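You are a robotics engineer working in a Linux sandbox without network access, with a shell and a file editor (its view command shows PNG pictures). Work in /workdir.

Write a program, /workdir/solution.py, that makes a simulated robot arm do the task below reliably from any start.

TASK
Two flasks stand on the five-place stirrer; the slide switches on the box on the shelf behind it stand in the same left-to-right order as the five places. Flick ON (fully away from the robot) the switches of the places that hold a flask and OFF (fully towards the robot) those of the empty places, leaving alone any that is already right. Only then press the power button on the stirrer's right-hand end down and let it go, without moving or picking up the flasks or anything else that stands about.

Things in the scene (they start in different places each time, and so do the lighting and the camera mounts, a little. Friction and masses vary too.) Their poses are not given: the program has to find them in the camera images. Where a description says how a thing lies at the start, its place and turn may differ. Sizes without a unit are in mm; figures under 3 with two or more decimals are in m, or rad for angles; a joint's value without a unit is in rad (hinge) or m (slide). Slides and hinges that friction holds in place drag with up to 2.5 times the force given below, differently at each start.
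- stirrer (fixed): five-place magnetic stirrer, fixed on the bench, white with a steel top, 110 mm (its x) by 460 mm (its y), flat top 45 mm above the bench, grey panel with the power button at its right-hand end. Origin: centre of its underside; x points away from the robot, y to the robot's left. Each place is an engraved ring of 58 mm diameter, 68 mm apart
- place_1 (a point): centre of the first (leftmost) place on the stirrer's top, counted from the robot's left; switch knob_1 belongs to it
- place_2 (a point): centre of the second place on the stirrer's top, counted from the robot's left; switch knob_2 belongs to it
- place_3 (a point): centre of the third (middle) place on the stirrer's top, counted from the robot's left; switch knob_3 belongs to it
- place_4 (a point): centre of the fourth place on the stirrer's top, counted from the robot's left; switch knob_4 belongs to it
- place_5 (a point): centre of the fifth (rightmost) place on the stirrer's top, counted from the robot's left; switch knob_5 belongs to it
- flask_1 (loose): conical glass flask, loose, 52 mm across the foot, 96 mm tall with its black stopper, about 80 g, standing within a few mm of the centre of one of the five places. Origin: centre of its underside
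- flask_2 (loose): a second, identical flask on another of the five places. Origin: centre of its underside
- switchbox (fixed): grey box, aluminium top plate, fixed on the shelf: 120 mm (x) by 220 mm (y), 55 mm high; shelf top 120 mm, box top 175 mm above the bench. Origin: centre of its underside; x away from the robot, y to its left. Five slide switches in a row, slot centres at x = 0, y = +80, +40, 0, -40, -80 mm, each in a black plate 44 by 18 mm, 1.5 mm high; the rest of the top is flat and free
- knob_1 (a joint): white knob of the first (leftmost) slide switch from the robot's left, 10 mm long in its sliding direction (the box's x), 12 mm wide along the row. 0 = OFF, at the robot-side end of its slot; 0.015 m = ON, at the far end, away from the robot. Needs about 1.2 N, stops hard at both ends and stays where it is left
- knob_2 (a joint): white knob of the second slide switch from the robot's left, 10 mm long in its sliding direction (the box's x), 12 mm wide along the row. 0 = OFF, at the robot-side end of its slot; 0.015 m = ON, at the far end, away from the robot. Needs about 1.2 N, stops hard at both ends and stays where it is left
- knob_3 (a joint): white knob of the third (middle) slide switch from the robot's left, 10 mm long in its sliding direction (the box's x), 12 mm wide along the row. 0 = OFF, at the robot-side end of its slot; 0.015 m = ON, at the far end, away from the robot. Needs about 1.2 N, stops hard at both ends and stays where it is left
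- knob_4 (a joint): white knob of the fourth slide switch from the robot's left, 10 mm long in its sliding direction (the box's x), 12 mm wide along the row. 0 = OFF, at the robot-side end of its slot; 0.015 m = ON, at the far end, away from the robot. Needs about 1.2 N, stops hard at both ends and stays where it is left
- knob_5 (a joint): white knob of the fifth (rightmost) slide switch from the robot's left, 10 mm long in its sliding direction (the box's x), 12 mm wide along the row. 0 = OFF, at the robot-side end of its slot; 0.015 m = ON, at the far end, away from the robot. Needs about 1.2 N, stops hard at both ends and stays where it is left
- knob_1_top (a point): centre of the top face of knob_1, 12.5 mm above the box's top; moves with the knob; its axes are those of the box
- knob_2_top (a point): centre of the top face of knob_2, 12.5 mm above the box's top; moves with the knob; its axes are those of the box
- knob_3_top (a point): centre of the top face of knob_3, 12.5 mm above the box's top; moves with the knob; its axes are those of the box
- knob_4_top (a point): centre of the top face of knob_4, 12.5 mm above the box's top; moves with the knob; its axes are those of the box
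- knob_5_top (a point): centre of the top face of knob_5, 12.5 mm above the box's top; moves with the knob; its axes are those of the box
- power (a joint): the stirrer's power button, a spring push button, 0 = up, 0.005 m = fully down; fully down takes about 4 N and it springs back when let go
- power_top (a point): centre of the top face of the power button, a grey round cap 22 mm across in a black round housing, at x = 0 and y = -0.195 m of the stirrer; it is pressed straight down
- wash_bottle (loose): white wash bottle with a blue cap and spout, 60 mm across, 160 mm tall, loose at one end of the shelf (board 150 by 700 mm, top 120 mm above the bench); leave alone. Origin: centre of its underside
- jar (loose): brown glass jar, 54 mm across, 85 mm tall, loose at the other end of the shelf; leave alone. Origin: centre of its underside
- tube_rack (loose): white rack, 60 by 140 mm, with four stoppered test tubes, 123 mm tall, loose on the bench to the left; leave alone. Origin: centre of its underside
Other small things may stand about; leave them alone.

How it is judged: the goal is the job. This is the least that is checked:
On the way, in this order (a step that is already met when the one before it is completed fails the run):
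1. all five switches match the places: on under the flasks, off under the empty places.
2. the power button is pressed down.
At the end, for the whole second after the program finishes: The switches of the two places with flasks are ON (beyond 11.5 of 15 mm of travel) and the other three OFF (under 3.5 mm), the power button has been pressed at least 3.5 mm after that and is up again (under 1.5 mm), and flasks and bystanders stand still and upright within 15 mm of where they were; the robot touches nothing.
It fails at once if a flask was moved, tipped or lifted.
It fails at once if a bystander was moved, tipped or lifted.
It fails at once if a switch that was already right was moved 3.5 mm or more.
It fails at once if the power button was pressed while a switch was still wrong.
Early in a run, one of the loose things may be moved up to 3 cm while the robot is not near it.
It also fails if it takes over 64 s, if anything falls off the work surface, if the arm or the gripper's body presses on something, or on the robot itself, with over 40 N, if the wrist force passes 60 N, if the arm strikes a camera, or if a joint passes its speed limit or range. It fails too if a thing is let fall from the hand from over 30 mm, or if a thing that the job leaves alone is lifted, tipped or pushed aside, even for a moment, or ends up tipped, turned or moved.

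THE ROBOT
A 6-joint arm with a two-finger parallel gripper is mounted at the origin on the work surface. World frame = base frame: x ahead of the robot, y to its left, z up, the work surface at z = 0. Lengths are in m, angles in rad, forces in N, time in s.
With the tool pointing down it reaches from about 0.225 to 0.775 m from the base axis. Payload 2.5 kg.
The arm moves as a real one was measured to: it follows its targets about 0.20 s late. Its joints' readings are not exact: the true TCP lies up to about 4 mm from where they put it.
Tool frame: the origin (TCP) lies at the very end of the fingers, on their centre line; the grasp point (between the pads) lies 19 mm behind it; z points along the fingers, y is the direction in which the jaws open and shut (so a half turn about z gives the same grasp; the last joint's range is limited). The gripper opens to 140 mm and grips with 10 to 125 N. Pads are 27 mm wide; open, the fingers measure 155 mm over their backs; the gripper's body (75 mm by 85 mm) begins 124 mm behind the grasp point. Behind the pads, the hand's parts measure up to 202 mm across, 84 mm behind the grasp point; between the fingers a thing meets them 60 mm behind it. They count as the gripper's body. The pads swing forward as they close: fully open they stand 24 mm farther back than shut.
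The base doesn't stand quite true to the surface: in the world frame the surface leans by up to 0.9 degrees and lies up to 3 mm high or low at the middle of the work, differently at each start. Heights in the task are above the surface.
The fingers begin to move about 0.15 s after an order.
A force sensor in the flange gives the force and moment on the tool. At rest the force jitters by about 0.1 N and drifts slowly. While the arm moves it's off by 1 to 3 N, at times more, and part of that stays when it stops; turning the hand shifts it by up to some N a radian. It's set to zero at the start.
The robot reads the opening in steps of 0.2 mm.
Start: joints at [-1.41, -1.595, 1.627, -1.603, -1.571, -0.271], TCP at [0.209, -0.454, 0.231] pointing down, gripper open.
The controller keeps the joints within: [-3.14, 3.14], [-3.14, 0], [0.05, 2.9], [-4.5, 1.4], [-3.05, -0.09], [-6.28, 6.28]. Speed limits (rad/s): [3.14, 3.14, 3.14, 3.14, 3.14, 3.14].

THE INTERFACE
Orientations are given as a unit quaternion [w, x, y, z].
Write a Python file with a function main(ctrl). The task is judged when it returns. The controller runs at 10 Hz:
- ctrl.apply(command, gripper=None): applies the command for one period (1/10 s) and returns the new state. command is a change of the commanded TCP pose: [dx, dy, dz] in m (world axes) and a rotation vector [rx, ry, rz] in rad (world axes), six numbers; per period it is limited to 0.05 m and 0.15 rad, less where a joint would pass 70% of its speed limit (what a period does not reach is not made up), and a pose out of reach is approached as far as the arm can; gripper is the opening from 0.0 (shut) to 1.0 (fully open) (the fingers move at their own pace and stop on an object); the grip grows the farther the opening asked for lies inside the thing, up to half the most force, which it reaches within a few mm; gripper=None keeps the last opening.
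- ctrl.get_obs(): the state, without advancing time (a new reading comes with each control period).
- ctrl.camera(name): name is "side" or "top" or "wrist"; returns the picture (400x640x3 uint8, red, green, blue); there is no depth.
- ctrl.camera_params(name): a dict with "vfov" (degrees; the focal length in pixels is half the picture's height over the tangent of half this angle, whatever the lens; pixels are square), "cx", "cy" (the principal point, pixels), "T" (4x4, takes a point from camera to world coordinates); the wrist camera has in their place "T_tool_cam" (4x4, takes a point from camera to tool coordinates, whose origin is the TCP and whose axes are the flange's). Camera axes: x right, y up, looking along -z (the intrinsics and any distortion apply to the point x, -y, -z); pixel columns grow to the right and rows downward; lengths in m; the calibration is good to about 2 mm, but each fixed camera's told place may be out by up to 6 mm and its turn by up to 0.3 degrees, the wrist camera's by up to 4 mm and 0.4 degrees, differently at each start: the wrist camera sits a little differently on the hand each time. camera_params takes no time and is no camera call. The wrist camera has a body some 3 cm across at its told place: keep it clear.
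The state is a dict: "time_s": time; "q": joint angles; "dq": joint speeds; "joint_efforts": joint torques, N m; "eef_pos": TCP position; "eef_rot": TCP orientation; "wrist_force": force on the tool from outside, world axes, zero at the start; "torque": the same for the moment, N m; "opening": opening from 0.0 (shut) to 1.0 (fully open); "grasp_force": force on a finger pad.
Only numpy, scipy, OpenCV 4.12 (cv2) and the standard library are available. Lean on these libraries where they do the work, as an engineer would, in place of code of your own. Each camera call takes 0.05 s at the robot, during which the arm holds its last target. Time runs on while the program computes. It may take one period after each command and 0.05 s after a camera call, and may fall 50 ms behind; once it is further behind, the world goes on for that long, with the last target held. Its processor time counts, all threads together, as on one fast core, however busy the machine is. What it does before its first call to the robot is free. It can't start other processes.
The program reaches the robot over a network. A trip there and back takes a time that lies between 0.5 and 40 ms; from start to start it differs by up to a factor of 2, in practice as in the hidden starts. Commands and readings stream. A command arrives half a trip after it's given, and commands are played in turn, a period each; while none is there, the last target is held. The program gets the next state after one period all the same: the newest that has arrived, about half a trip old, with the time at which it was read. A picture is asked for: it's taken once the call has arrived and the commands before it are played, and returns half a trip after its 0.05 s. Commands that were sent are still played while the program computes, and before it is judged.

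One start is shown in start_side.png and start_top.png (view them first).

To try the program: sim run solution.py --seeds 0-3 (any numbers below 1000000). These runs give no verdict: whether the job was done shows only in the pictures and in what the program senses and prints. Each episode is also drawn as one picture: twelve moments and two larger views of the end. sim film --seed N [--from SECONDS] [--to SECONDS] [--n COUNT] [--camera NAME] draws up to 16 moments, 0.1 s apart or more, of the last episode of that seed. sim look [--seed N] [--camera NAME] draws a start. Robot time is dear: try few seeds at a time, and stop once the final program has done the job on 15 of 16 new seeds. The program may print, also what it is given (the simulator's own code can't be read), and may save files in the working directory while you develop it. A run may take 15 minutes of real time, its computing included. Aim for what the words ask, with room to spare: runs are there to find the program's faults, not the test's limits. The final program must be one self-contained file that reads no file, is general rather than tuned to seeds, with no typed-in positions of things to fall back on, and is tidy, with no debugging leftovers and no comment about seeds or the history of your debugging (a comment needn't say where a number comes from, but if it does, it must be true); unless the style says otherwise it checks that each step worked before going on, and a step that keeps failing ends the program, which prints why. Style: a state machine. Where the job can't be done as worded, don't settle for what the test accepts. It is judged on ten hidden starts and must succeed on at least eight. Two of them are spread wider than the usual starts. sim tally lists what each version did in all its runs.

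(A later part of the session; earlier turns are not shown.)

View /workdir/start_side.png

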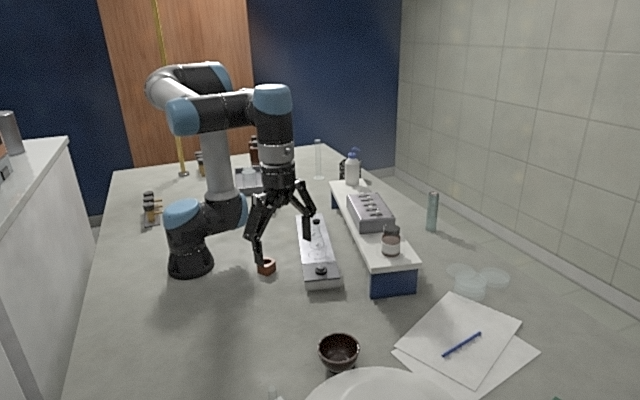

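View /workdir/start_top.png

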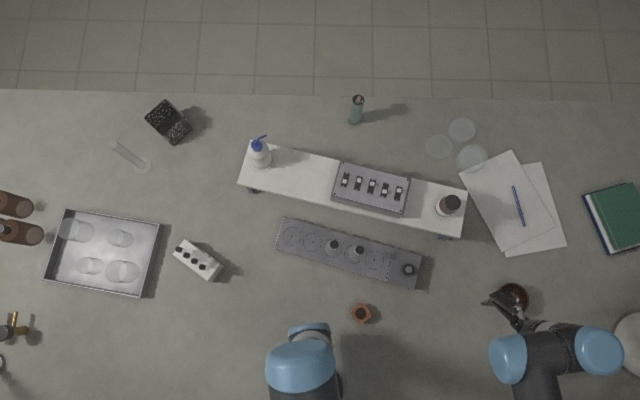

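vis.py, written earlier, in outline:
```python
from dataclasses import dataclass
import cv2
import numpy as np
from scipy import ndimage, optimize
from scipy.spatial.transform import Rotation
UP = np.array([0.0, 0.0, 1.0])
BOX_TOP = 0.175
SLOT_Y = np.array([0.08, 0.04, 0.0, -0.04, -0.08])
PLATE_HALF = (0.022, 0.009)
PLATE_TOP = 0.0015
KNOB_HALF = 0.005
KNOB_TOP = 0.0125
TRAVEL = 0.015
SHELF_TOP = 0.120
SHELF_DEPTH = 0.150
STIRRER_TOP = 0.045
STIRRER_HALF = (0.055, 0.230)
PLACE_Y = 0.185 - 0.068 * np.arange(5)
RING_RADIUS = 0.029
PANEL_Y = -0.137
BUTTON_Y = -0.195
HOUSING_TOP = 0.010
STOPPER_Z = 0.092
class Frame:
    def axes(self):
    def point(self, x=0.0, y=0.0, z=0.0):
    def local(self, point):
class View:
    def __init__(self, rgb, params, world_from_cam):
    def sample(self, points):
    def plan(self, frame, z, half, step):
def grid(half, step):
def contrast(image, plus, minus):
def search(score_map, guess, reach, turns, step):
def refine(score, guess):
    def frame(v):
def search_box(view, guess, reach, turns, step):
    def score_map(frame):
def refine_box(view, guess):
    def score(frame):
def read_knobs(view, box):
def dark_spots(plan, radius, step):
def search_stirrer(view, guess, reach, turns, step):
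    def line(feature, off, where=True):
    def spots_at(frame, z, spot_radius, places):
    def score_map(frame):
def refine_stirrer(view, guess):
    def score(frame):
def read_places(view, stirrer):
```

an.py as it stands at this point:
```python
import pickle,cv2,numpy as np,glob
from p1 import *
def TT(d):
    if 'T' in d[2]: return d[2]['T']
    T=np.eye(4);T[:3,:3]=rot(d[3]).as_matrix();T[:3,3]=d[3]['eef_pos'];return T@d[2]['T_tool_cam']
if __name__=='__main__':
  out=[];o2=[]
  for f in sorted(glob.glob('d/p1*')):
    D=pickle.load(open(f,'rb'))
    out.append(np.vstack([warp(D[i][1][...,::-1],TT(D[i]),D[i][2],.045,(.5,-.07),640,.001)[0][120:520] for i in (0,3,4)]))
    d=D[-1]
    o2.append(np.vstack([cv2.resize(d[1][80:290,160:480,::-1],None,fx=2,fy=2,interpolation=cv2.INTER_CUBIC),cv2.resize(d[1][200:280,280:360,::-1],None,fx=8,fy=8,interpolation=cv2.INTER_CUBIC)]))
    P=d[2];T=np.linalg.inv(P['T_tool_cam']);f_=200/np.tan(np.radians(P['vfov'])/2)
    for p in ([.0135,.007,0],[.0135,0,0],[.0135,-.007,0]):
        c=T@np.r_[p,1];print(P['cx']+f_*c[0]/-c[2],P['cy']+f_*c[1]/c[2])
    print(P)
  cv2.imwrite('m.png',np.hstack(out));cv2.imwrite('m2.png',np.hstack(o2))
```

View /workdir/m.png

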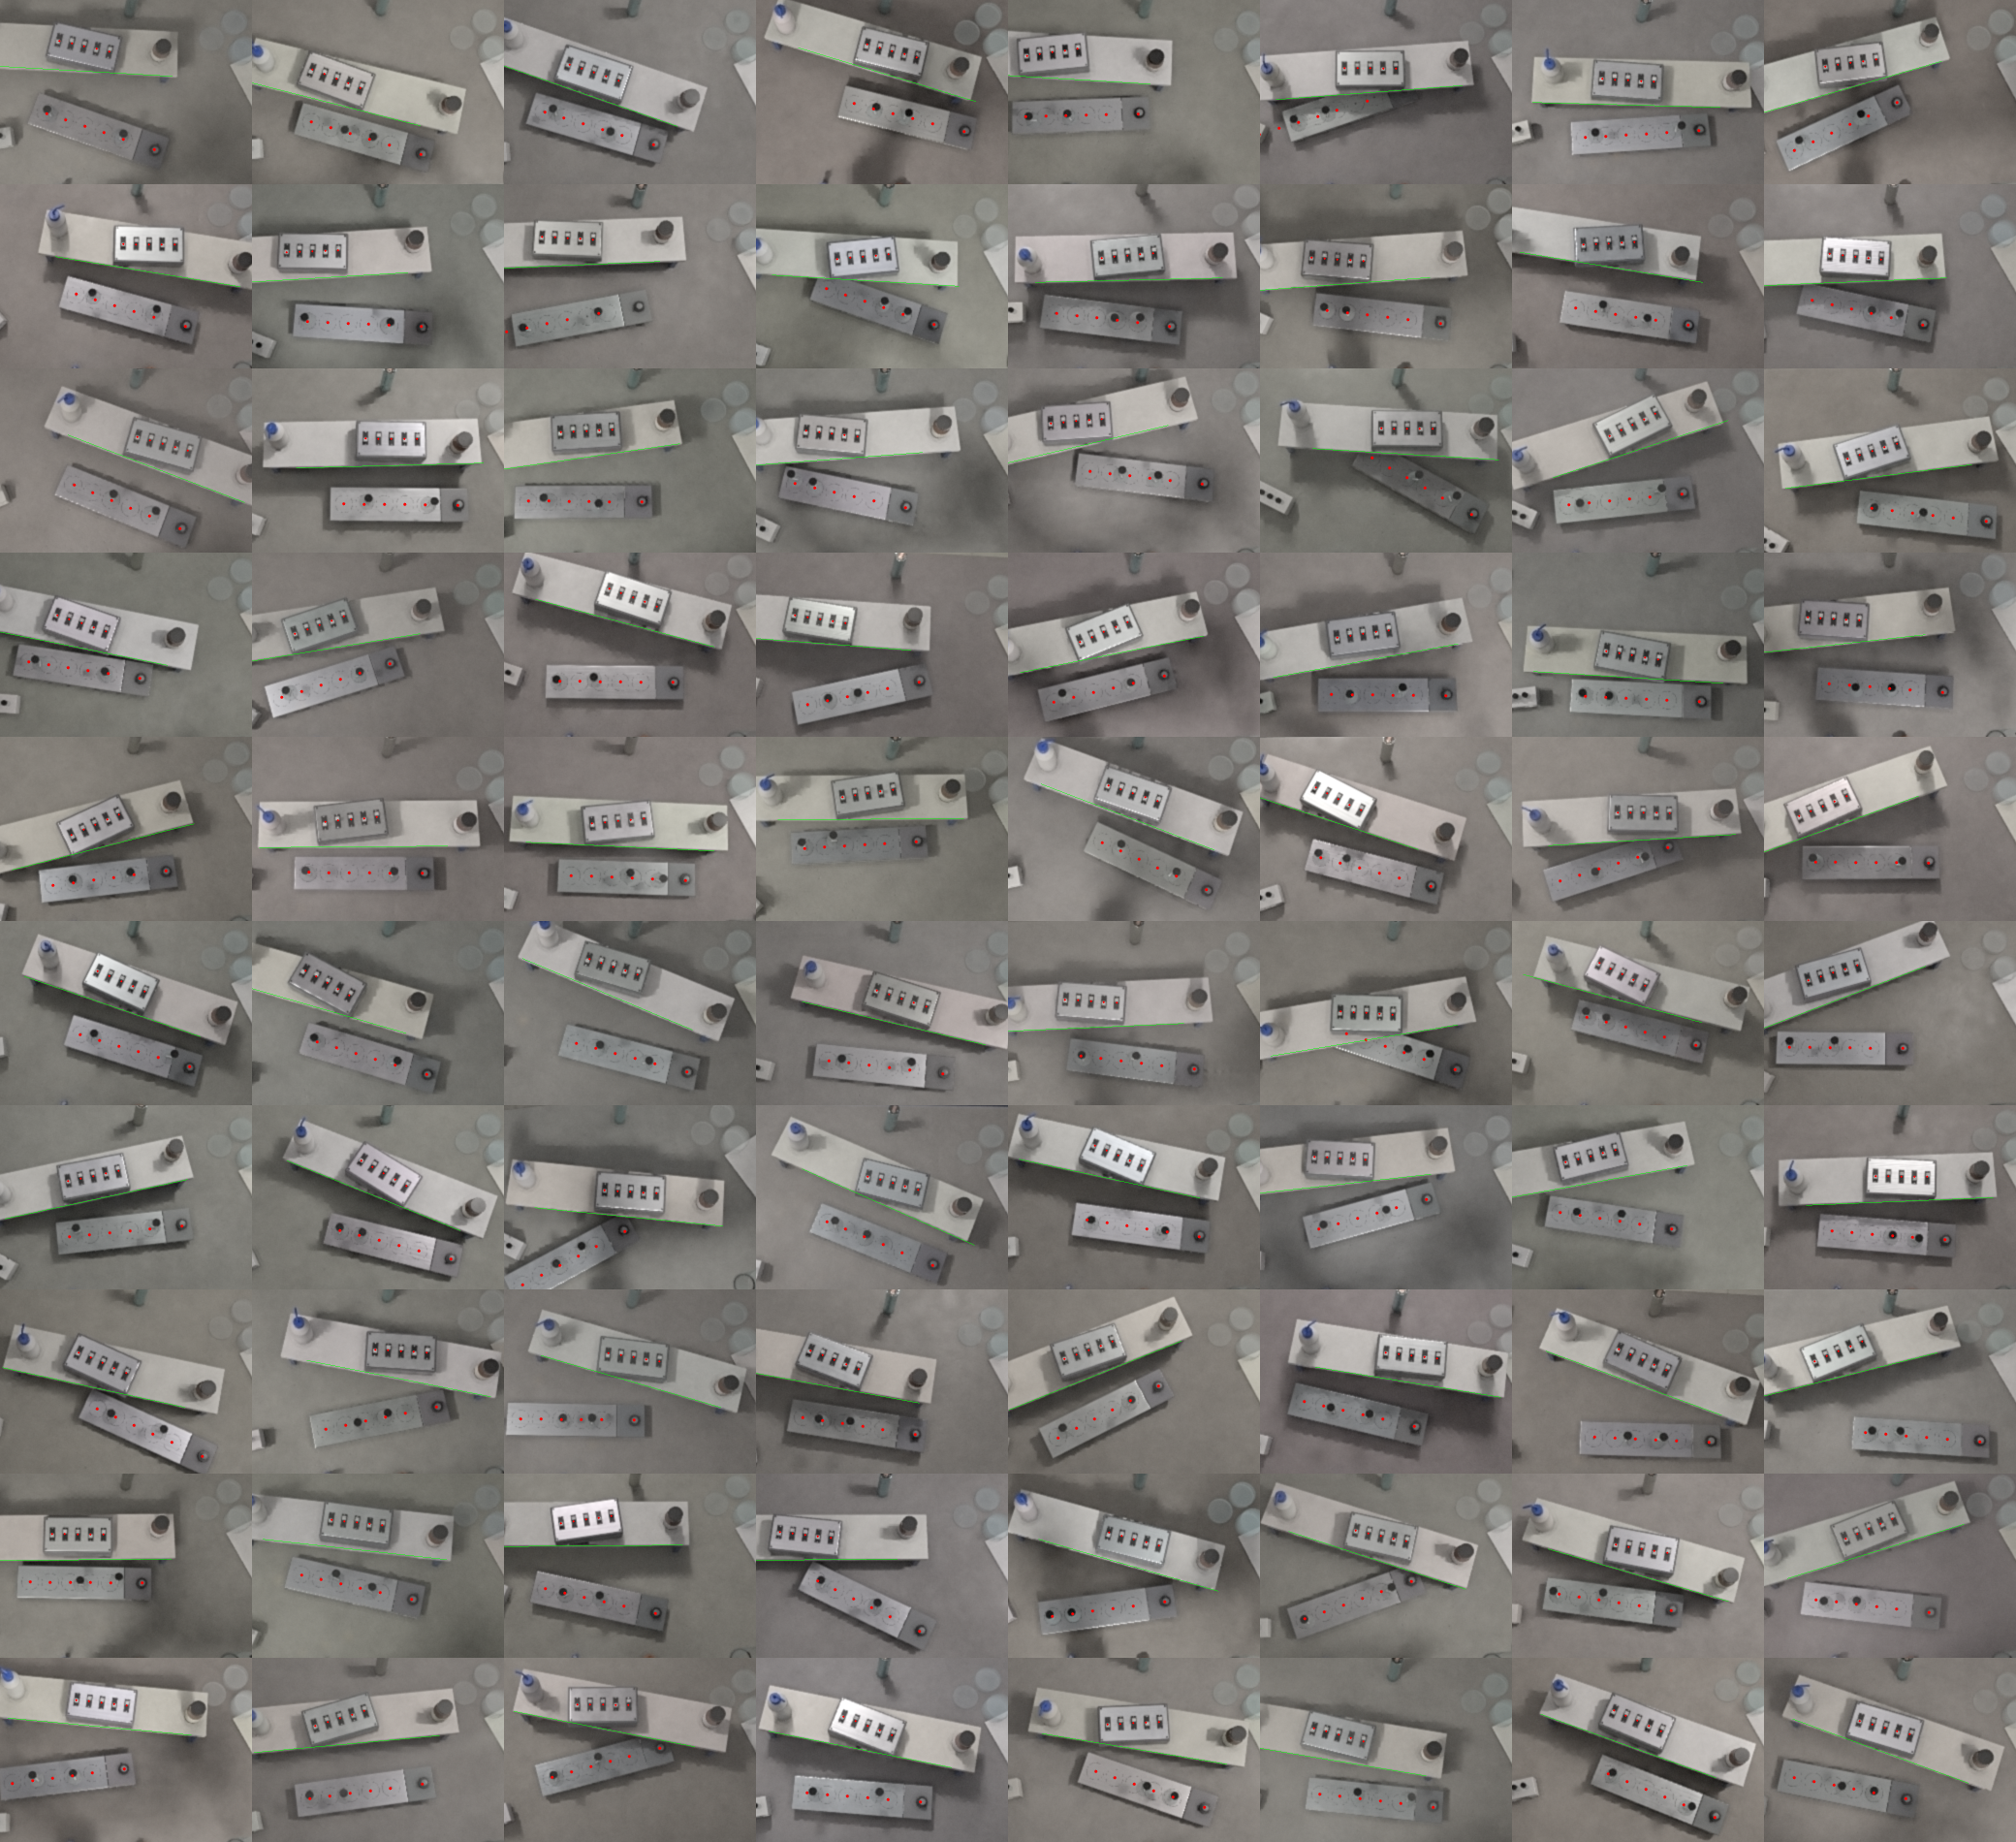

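```bash
cd /workdir; cat > t2.py <<'E'
import pickle,glob,time,sys
from vis import *
from an import TT
np.set_printoptions(precision=4,suppress=True)
out=[]
for f in sorted(glob.glob('d/p1*')):
    D=pickle.load(open(f,'rb'));V=[View(d[1],d[2],TT(d)) for d in D]
    box,s=search_box(V[0],Frame(np.array([.6,0,BOX_TOP]),0),(.27,.33),np.radians(np.arange(-45,46,3)),.003)
    st,s2=search_stirrer(V[0],Frame(np.r_[box.origin[:2]*.7,STIRRER_TOP],0),(.2,.28),np.radians(np.arange(-50,51,2)),.003)
    print(box,st)
    for i in (3,4):
        t=time.time()
        s1,sc=search_stirrer(V[i],st,(.03,.15),np.radians(np.arange(-4,4.1,1)),.002)
        s2,sc2=refine_stirrer(V[i],s1);print(s1,sc,s2,sc2,read_places(V[i],s2),time.time()-t)
        for z in (0,.092):
            p=np.exp(V[i].plan(s2,z,(.06,.25),.0005))[::-1,::-1]*1.3
            p=cv2.cvtColor(np.clip(p,0,255).astype(np.uint8),cv2.COLOR_GRAY2BGR)
            for y in list(PLACE_Y)+[BUTTON_Y,PANEL_Y,.23,-.23]: cv2.circle(p,(int(500-y*2000),120),2,(0,0,255),-1)
            out.append(p)
    for i in (5,7):
        t=time.time()
        b1,sc=search_box(V[i],box,(.02,.02),np.radians(np.arange(-4,4.1,1)),.001)
        b2,sc2=refine_box(V[i],b1);print(b1,sc,b2,sc2,read_knobs(V[i],b2),time.time()-t)
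cv2.imwrite('m.png',np.vstack([np.hstack(out[i:i+2]) for i in range(0,12,2)]))
cv2.imwrite('m2.png',np.vstack([np.hstack([cv2.resize(cv2.imread(f'L/{s}.png')[150:290,220:460],None,fx=4,fy=4,interpolation=cv2.INTER_CUBIC) for s in r]) for r in ((105,106),(122,174),(161,169))]))
E
python3 t2.py
```

View /workdir/m.png

View /workdir/m2.png

```text
Frame(origin=array([0.6386, 0.0411, 0.175 ]), yaw=np.float64(-0.3141592653589793)) Frame(origin=array([ 0.4488, -0.0705,  0.045 ]), yaw=np.float64(-0.4188790204786391))
Frame(origin=array([ 0.4551, -0.071 ,  0.045 ]), yaw=np.float64(-0.4014257279586958)) 3.4583073 Frame(origin=array([ 0.4558, -0.0704,  0.0474]), yaw=np.float64(-0.4000181068357593)) 0.10049180686473846 [0.679  0.0292 0.0192 0.0402 0.5653] 0.24067139625549316
Frame(origin=array([ 0.4551, -0.071 ,  0.045 ]), yaw=np.float64(-0.4014257279586958)) 3.3782887 Frame(origin=array([ 0.4556, -0.071 ,  0.0475]), yaw=np.float64(-0.40010761846042486)) 0.1490773856639862 [0.7111 0.022  0.0169 0.0338 0.4887] 0.23898935317993164
Frame(origin=array([0.6452, 0.0389, 0.175 ]), yaw=np.float64(-0.3141592653589793)) 0.47199073 Frame(origin=array([0.6451, 0.0396, 0.1757]), yaw=np.float64(-0.31879203160657194)) 0.5087261199951172 (array([-0.0001,  0.0142,  0.0145,  0.0005,  0.0148]), array([0.7781, 0.74  , 0.6984, 0.7577, 0.6843], dtype=float32)) 0.07216620445251465
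Frame(origin=array([0.6452, 0.0389, 0.175 ]), yaw=np.float64(-0.3141592653589793)) 0.51074374 Frame(origin=array([0.645 , 0.0393, 0.1759]), yaw=np.float64(-0.3179389246049316)) 0.5444846153259277 (array([-0.0002,  0.0144,  0.0146,  0.0003,  0.0149]), array([0.8682, 0.7103, 0.6714, 0.8129, 0.6396], dtype=float32)) 0.07364320755004883
Frame(origin=array([0.6383, 0.094 , 0.175 ]), yaw=np.float64(0.20943951023931956)) Frame(origin=array([ 0.5173, -0.1593,  0.045 ]), yaw=np.float64(-0.4188790204786391))
Frame(origin=array([ 0.52  , -0.1583,  0.045 ]), yaw=np.float64(-0.4188790204786391)) 2.4405746 Frame(origin=array([ 0.5193, -0.1566,  0.047 ]), yaw=np.float64(-0.41821046348810975)) 0.09826424717903137 [0.0705 0.1663 0.9179 1.0464 0.1181] 0.2634427547454834
Frame(origin=array([ 0.52  , -0.1583,  0.045 ]), yaw=np.float64(-0.4188790204786391)) 2.9572718 Frame(origin=array([ 0.5192, -0.1578,  0.0465]), yaw=np.float64(-0.421439133235457)) 0.1424921602010727 [0.0109 0.3464 0.7664 0.8575 0.1013] 0.2535130977630615
Frame(origin=array([0.6357, 0.0965, 0.175 ]), yaw=np.float64(0.20943951023931956)) 0.6457742 Frame(origin=array([0.6358, 0.0965, 0.1804]), yaw=np.float64(0.2116264232087993)) 0.7054219245910645 (array([-0.0002,  0.0137,  0.0145,  0.0004,  0.0143]), array([0.809 , 0.6829, 0.9939, 0.8779, 0.8284], dtype=float32)) 0.08699488639831543
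Frame(origin=array([0.6349, 0.0953, 0.175 ]), yaw=np.float64(0.20943951023931956)) 0.66681993 Frame(origin=array([0.6358, 0.096 , 0.1803]), yaw=np.float64(0.21555704078946697)) 0.7592067718505859 (array([-0.0002,  0.0139,  0.0144,  0.0003,  0.0141]), array([0.7292, 0.7962, 0.7785, 1.0815, 0.7101], dtype=float32)) 0.08583760261535645
Frame(origin=array([ 0.6761, -0.1389,  0.175 ]), yaw=np.float64(-0.4188790204786391)) Frame(origin=array([ 0.4958, -0.0762,  0.045 ]), yaw=np.float64(0.24434609527920614))
Frame(origin=array([ 0.4939, -0.0767,  0.045 ]), yaw=np.float64(0.24434609527920614)) 3.237801 Frame(origin=array([ 0.4946, -0.0769,  0.0458]), yaw=np.float64(0.24681791294531932)) 0.10193586349487305 [0.0872 0.033  0.4069 0.9404 0.0453] 0.25600457191467285
Frame(origin=array([ 0.4939, -0.0767,  0.045 ]), yaw=np.float64(0.24434609527920614)) 3.4259002 Frame(origin=array([ 0.4943, -0.0771,  0.0456]), yaw=np.float64(0.24800635364214776)) 0.1449557989835739 [0.1005 0.0383 0.4186 0.9236 0.0939] 0.26049065589904785
Frame(origin=array([ 0.6733, -0.1377,  0.175 ]), yaw=np.float64(-0.4188790204786391)) 0.60285133 Frame(origin=array([ 0.6734, -0.1378,  0.1735]), yaw=np.float64(-0.425143267677804)) 0.6434850692749023 (array([0.0005, 0.014 , 0.0144, 0.0001, 0.0148]), array([0.8173, 0.7697, 0.897 , 0.9263, 0.9821], dtype=float32)) 0.08630180358886719
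Frame(origin=array([ 0.6733, -0.1377,  0.175 ]), yaw=np.float64(-0.4188790204786391)) 0.6314842 Frame(origin=array([ 0.6733, -0.1379,  0.1739]), yaw=np.float64(-0.42417603448896835)) 0.7098522186279297 (array([ 0.0004,  0.0143,  0.0145, -0.    ,  0.0142]), array([0.7408, 0.7833, 0.8014, 0.9947, 0.8403], dtype=float32)) 0.08452463150024414
```

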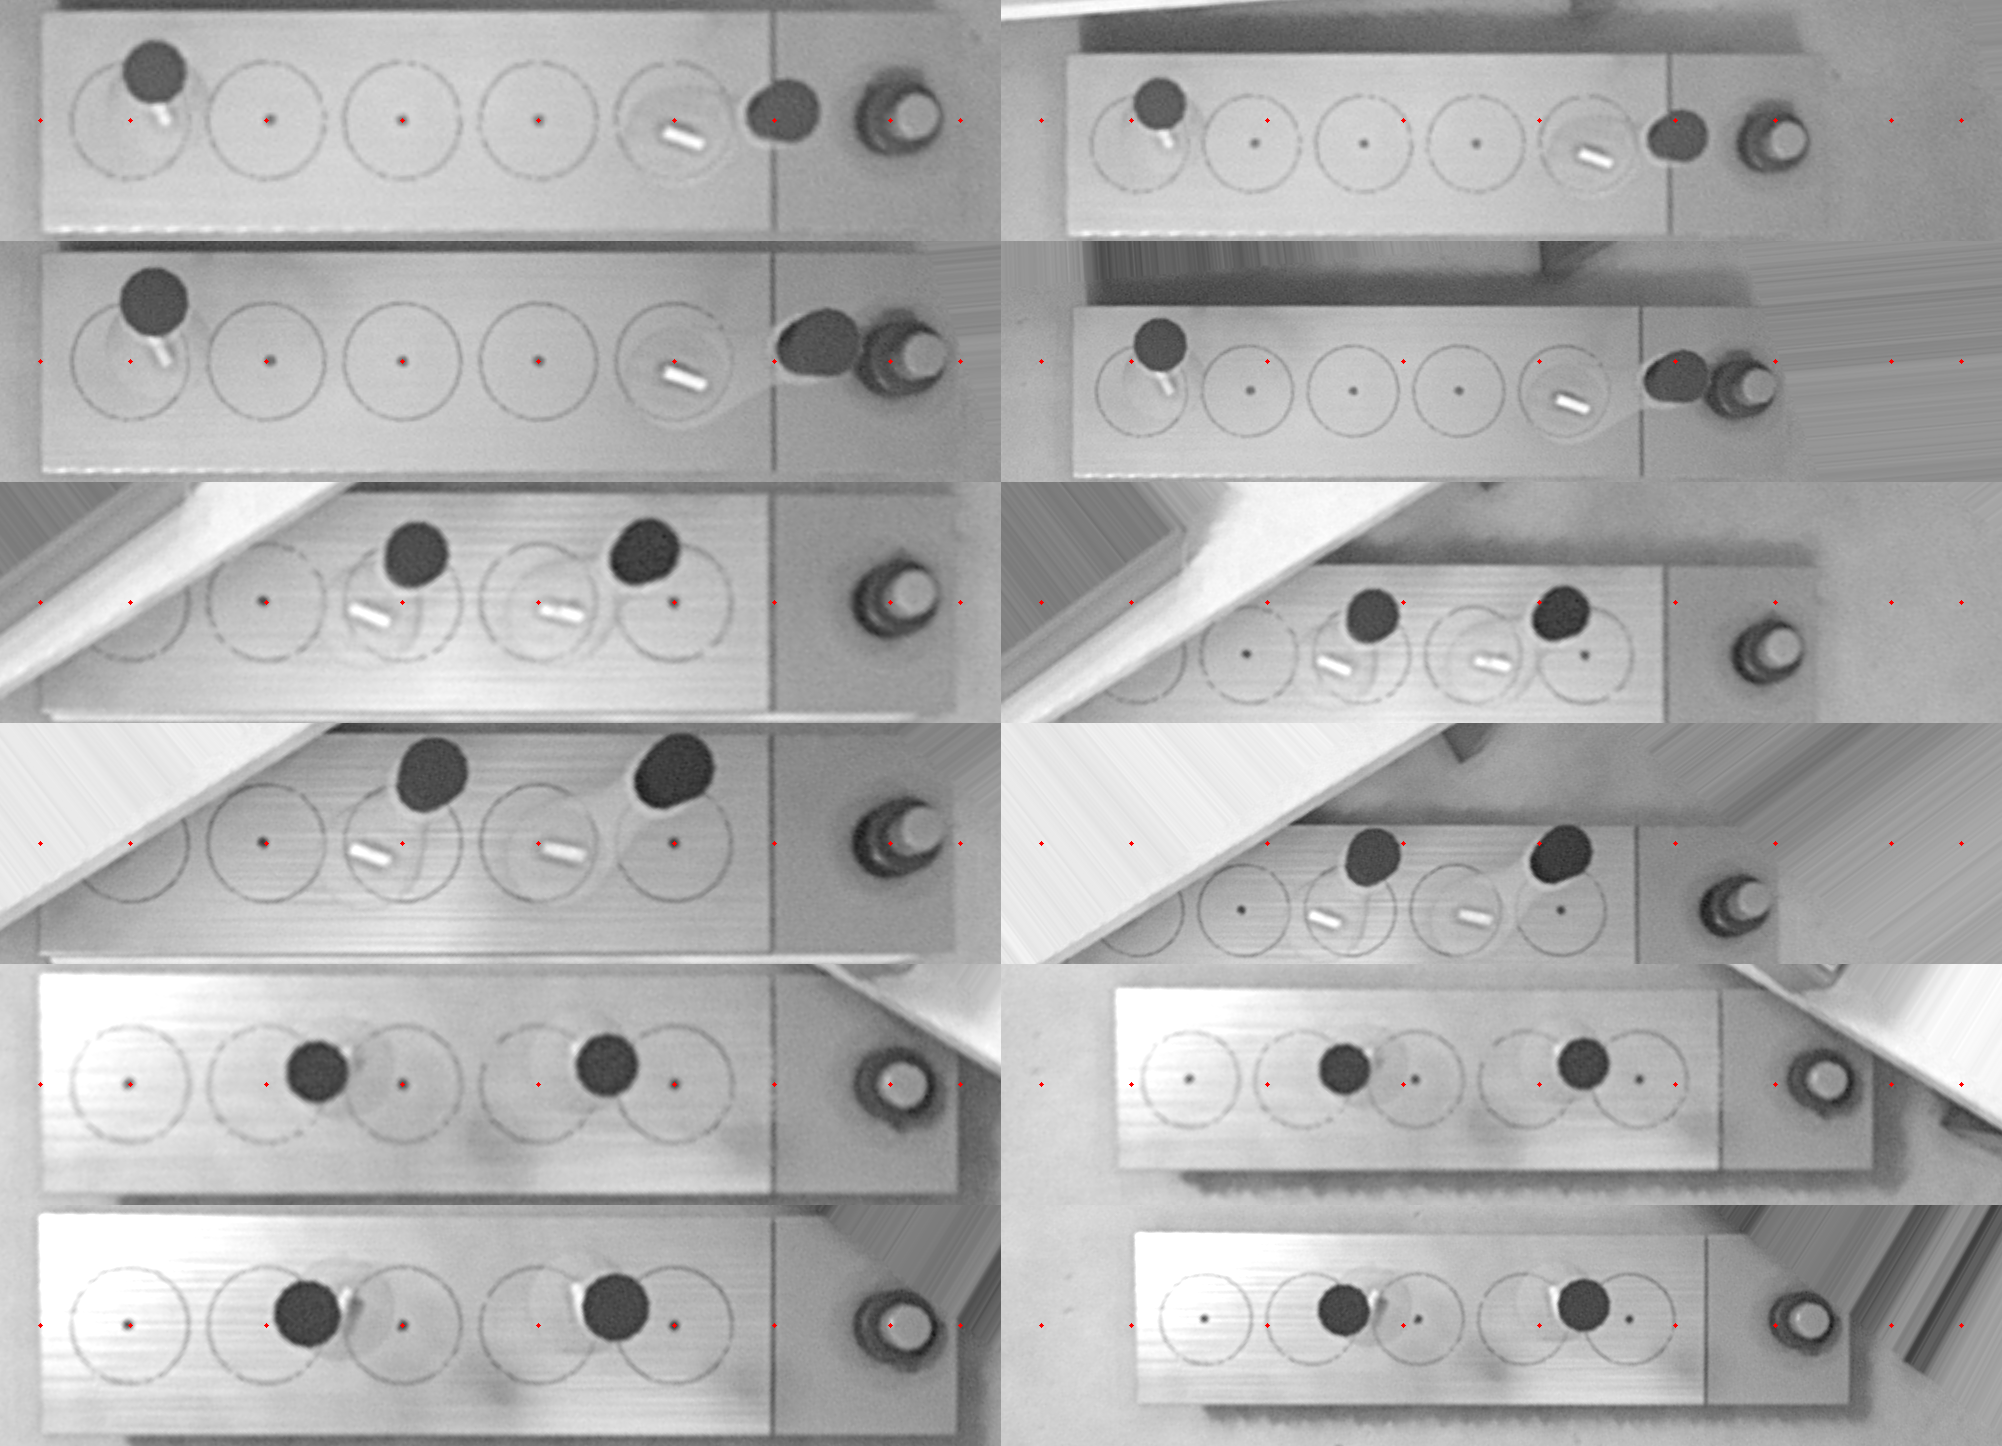

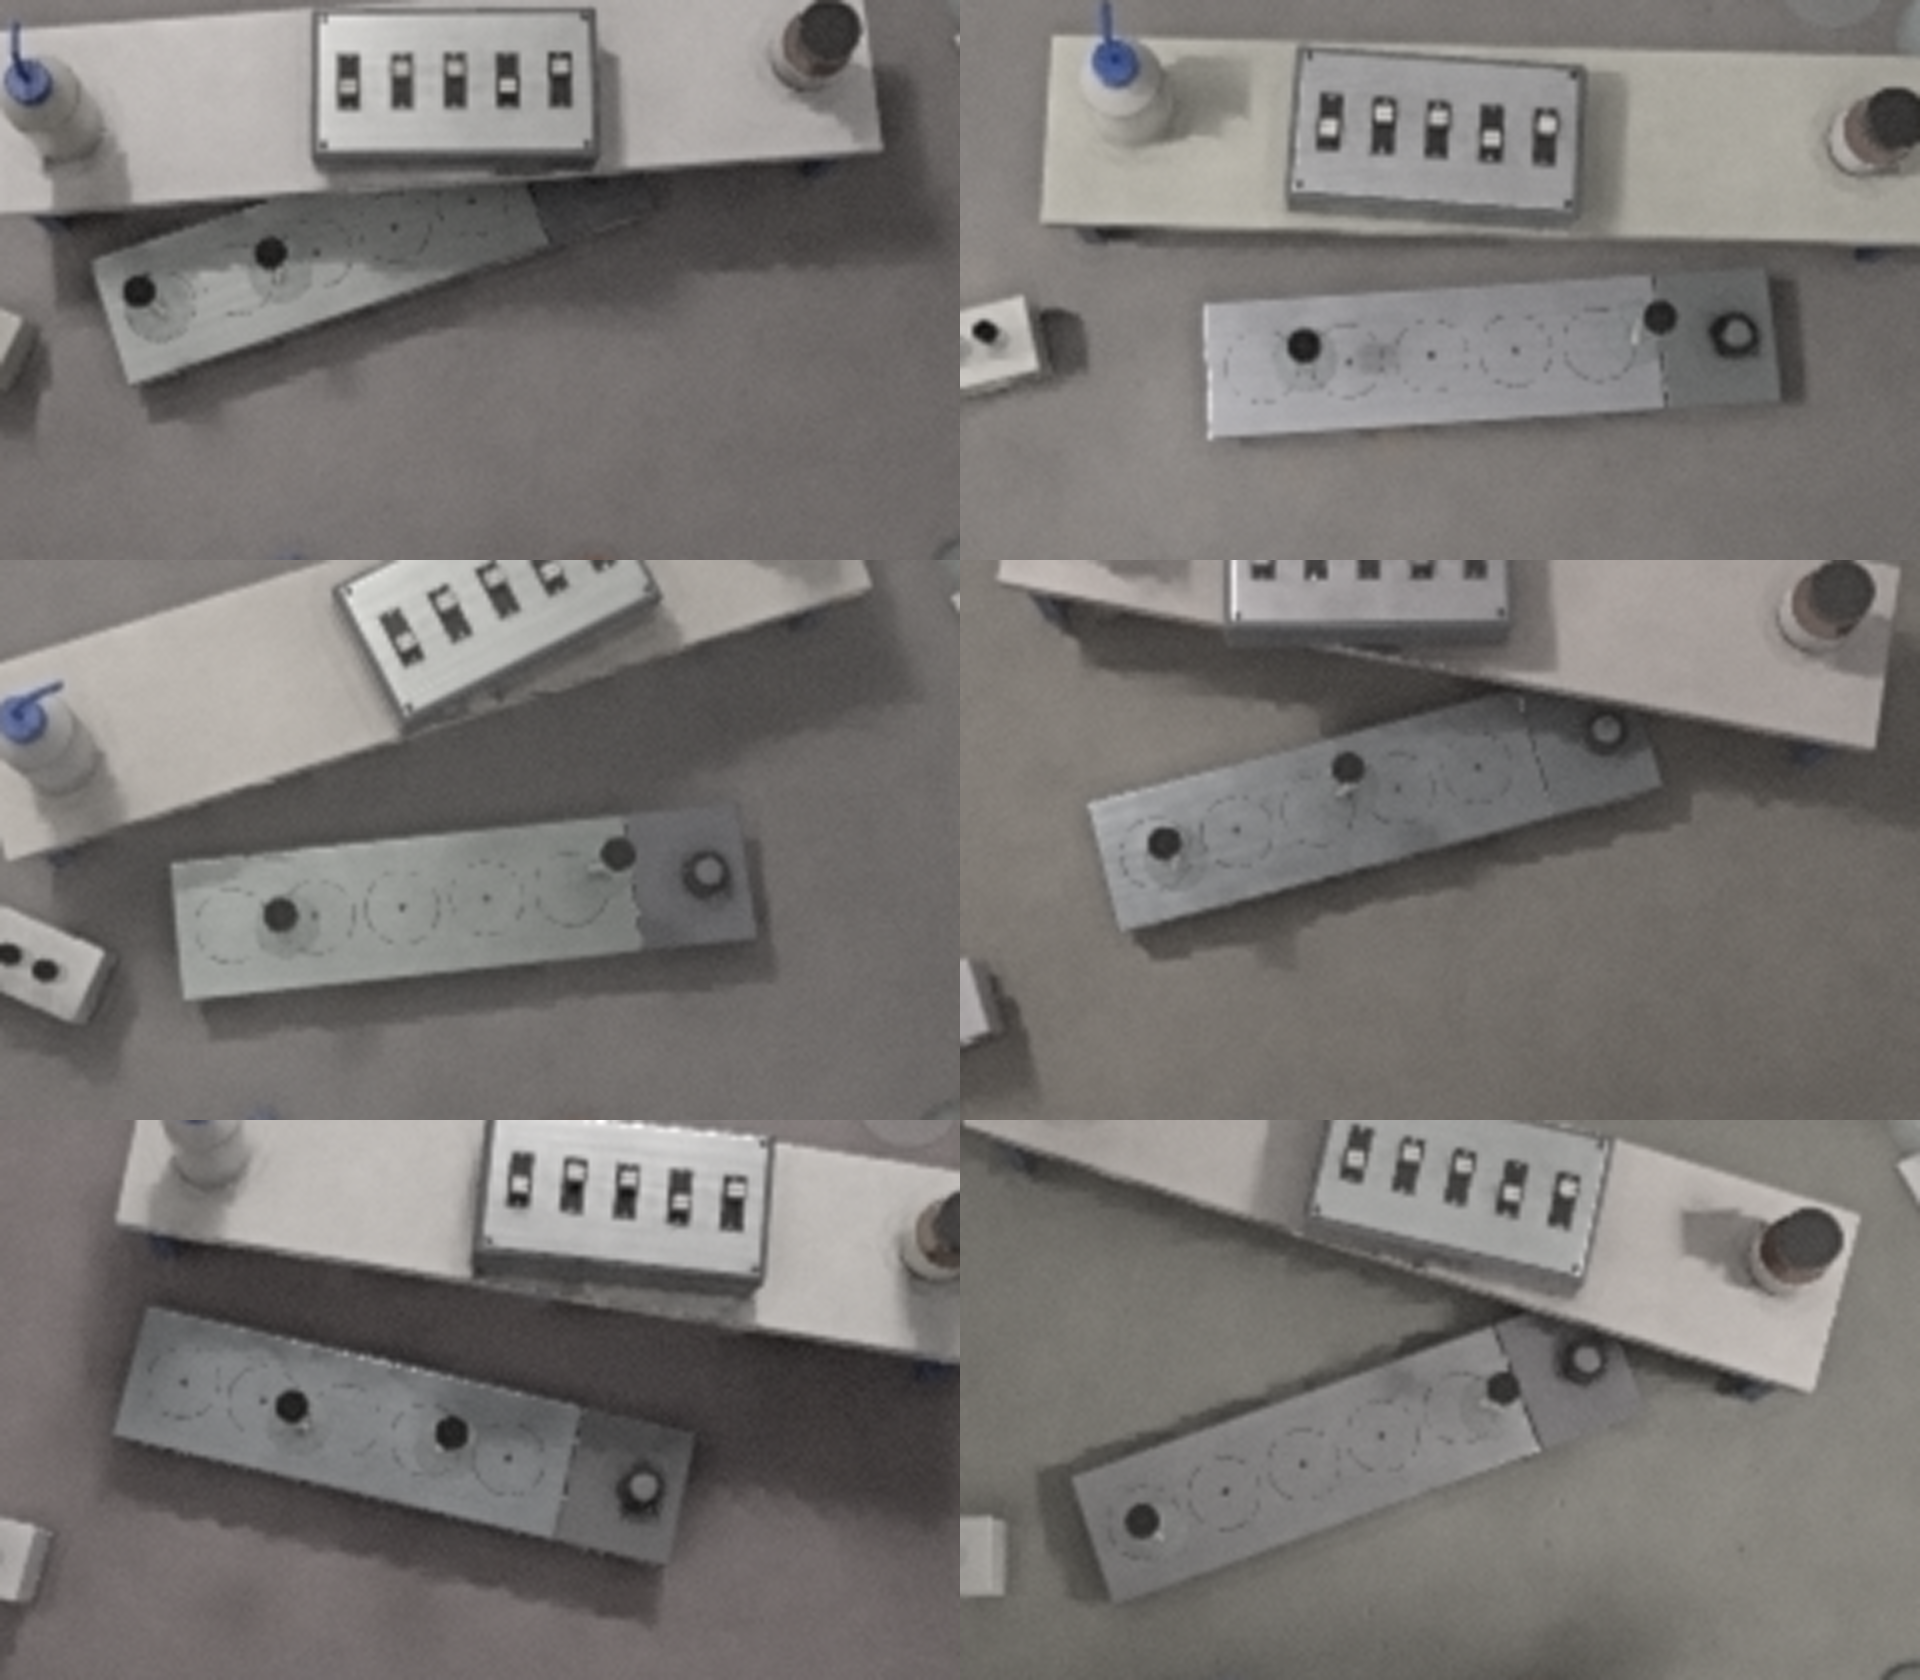

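```bash
cd /workdir; for s in $(seq 180 299); do f=$(sim look --seed $s --camera top | awk '{print $2}'); mv $f L/$s.png; done
cat > t3.py <<'E'
import pickle,glob,time,sys
from vis import *
from multiprocessing import Pool
par=pickle.load(open('d/p1_0.639_0.096.pkl','rb'))[0][2]
def one(f):
    b=cv2.imread(f);v=View(b[...,::-1].copy(),par,par['T'])
    box,s=search_box(v,Frame(np.array([.6,0,BOX_TOP]),0),(.27,.33),np.radians(np.arange(-45,46,3)),.003)
    st,s2=search_stirrer(v,Frame(np.r_[box.origin[:2]*.7,STIRRER_TOP],0),(.2,.28),np.radians(np.arange(-50,51,2)),.003)
    st,s2=search_stirrer(v,st,(.01,.01),np.radians(np.arange(-2,2.1,.5)),.002)
    sh,s3=find_shelf_edge(v,box)
    gap=-sh.local(st.point(y=BUTTON_Y))[0]
    half=(.06,.26);x,y=grid(half,.001)
    sp=dark_spots(v.plan(st,.092,half,.001),.011,.001);sp[(abs(x)>.035)|(y<-.15)|(y>.24)]=0
    o=[]
    for k in range(2):
        i=sp.argmax();o.append((y.flat[i],x.flat[i],sp.flat[i]));sp[np.hypot(x-x.flat[i],y-y.flat[i])<.04]=0
    return int(f[2:5]),gap,sorted(o)[::-1],st,s2
if __name__=='__main__':
    R=Pool(4).map(one,sorted(glob.glob('L/*.png')));pickle.dump(R,open('d/stat.pkl','wb'))
    im=np.full((900,1400,3),255,np.uint8)
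    u=lambda y:int((.25-y)*2000)
    for y in PLACE_Y:
        cv2.line(im,(u(y),0),(u(y),900),(200,200,200));cv2.line(im,(0,u(y)),(900,u(y)),(200,200,200));cv2.line(im,(1000,u(y)),(1400,u(y)),(200,200,200))
    for s,g,o,st,_ in R:
        cv2.circle(im,(u(o[0][0]),u(o[1][0])),3,(0,0,255),-1)
        for k in (0,1): cv2.circle(im,(int(1200+o[k][1]*4000),u(o[k][0])),3,(255*k,0,255-255*k),-1)
    cv2.imwrite('m.png',im)
    print(sorted((round(r[1]*1e3),r[0]) for r in R)[:30])
E
OMP_NUM_THREADS=1 python3 t3.py
```

View /workdir/m.png

```text
[(-40, 252), (-4, 247), (8, 174), (9, 105), (10, 297), (14, 169), (14, 271), (16, 138), (21, 182), (34, 246), (35, 150), (35, 189), (35, 266), (36, 183), (46, 262), (49, 124), (52, 253), (54, 157), (58, 130), (59, 244), (60, 245), (61, 275), (62, 135), (62, 198), (62, 280), (62, 286), (64, 106), (64, 146), (64, 186), (64, 236)]
```

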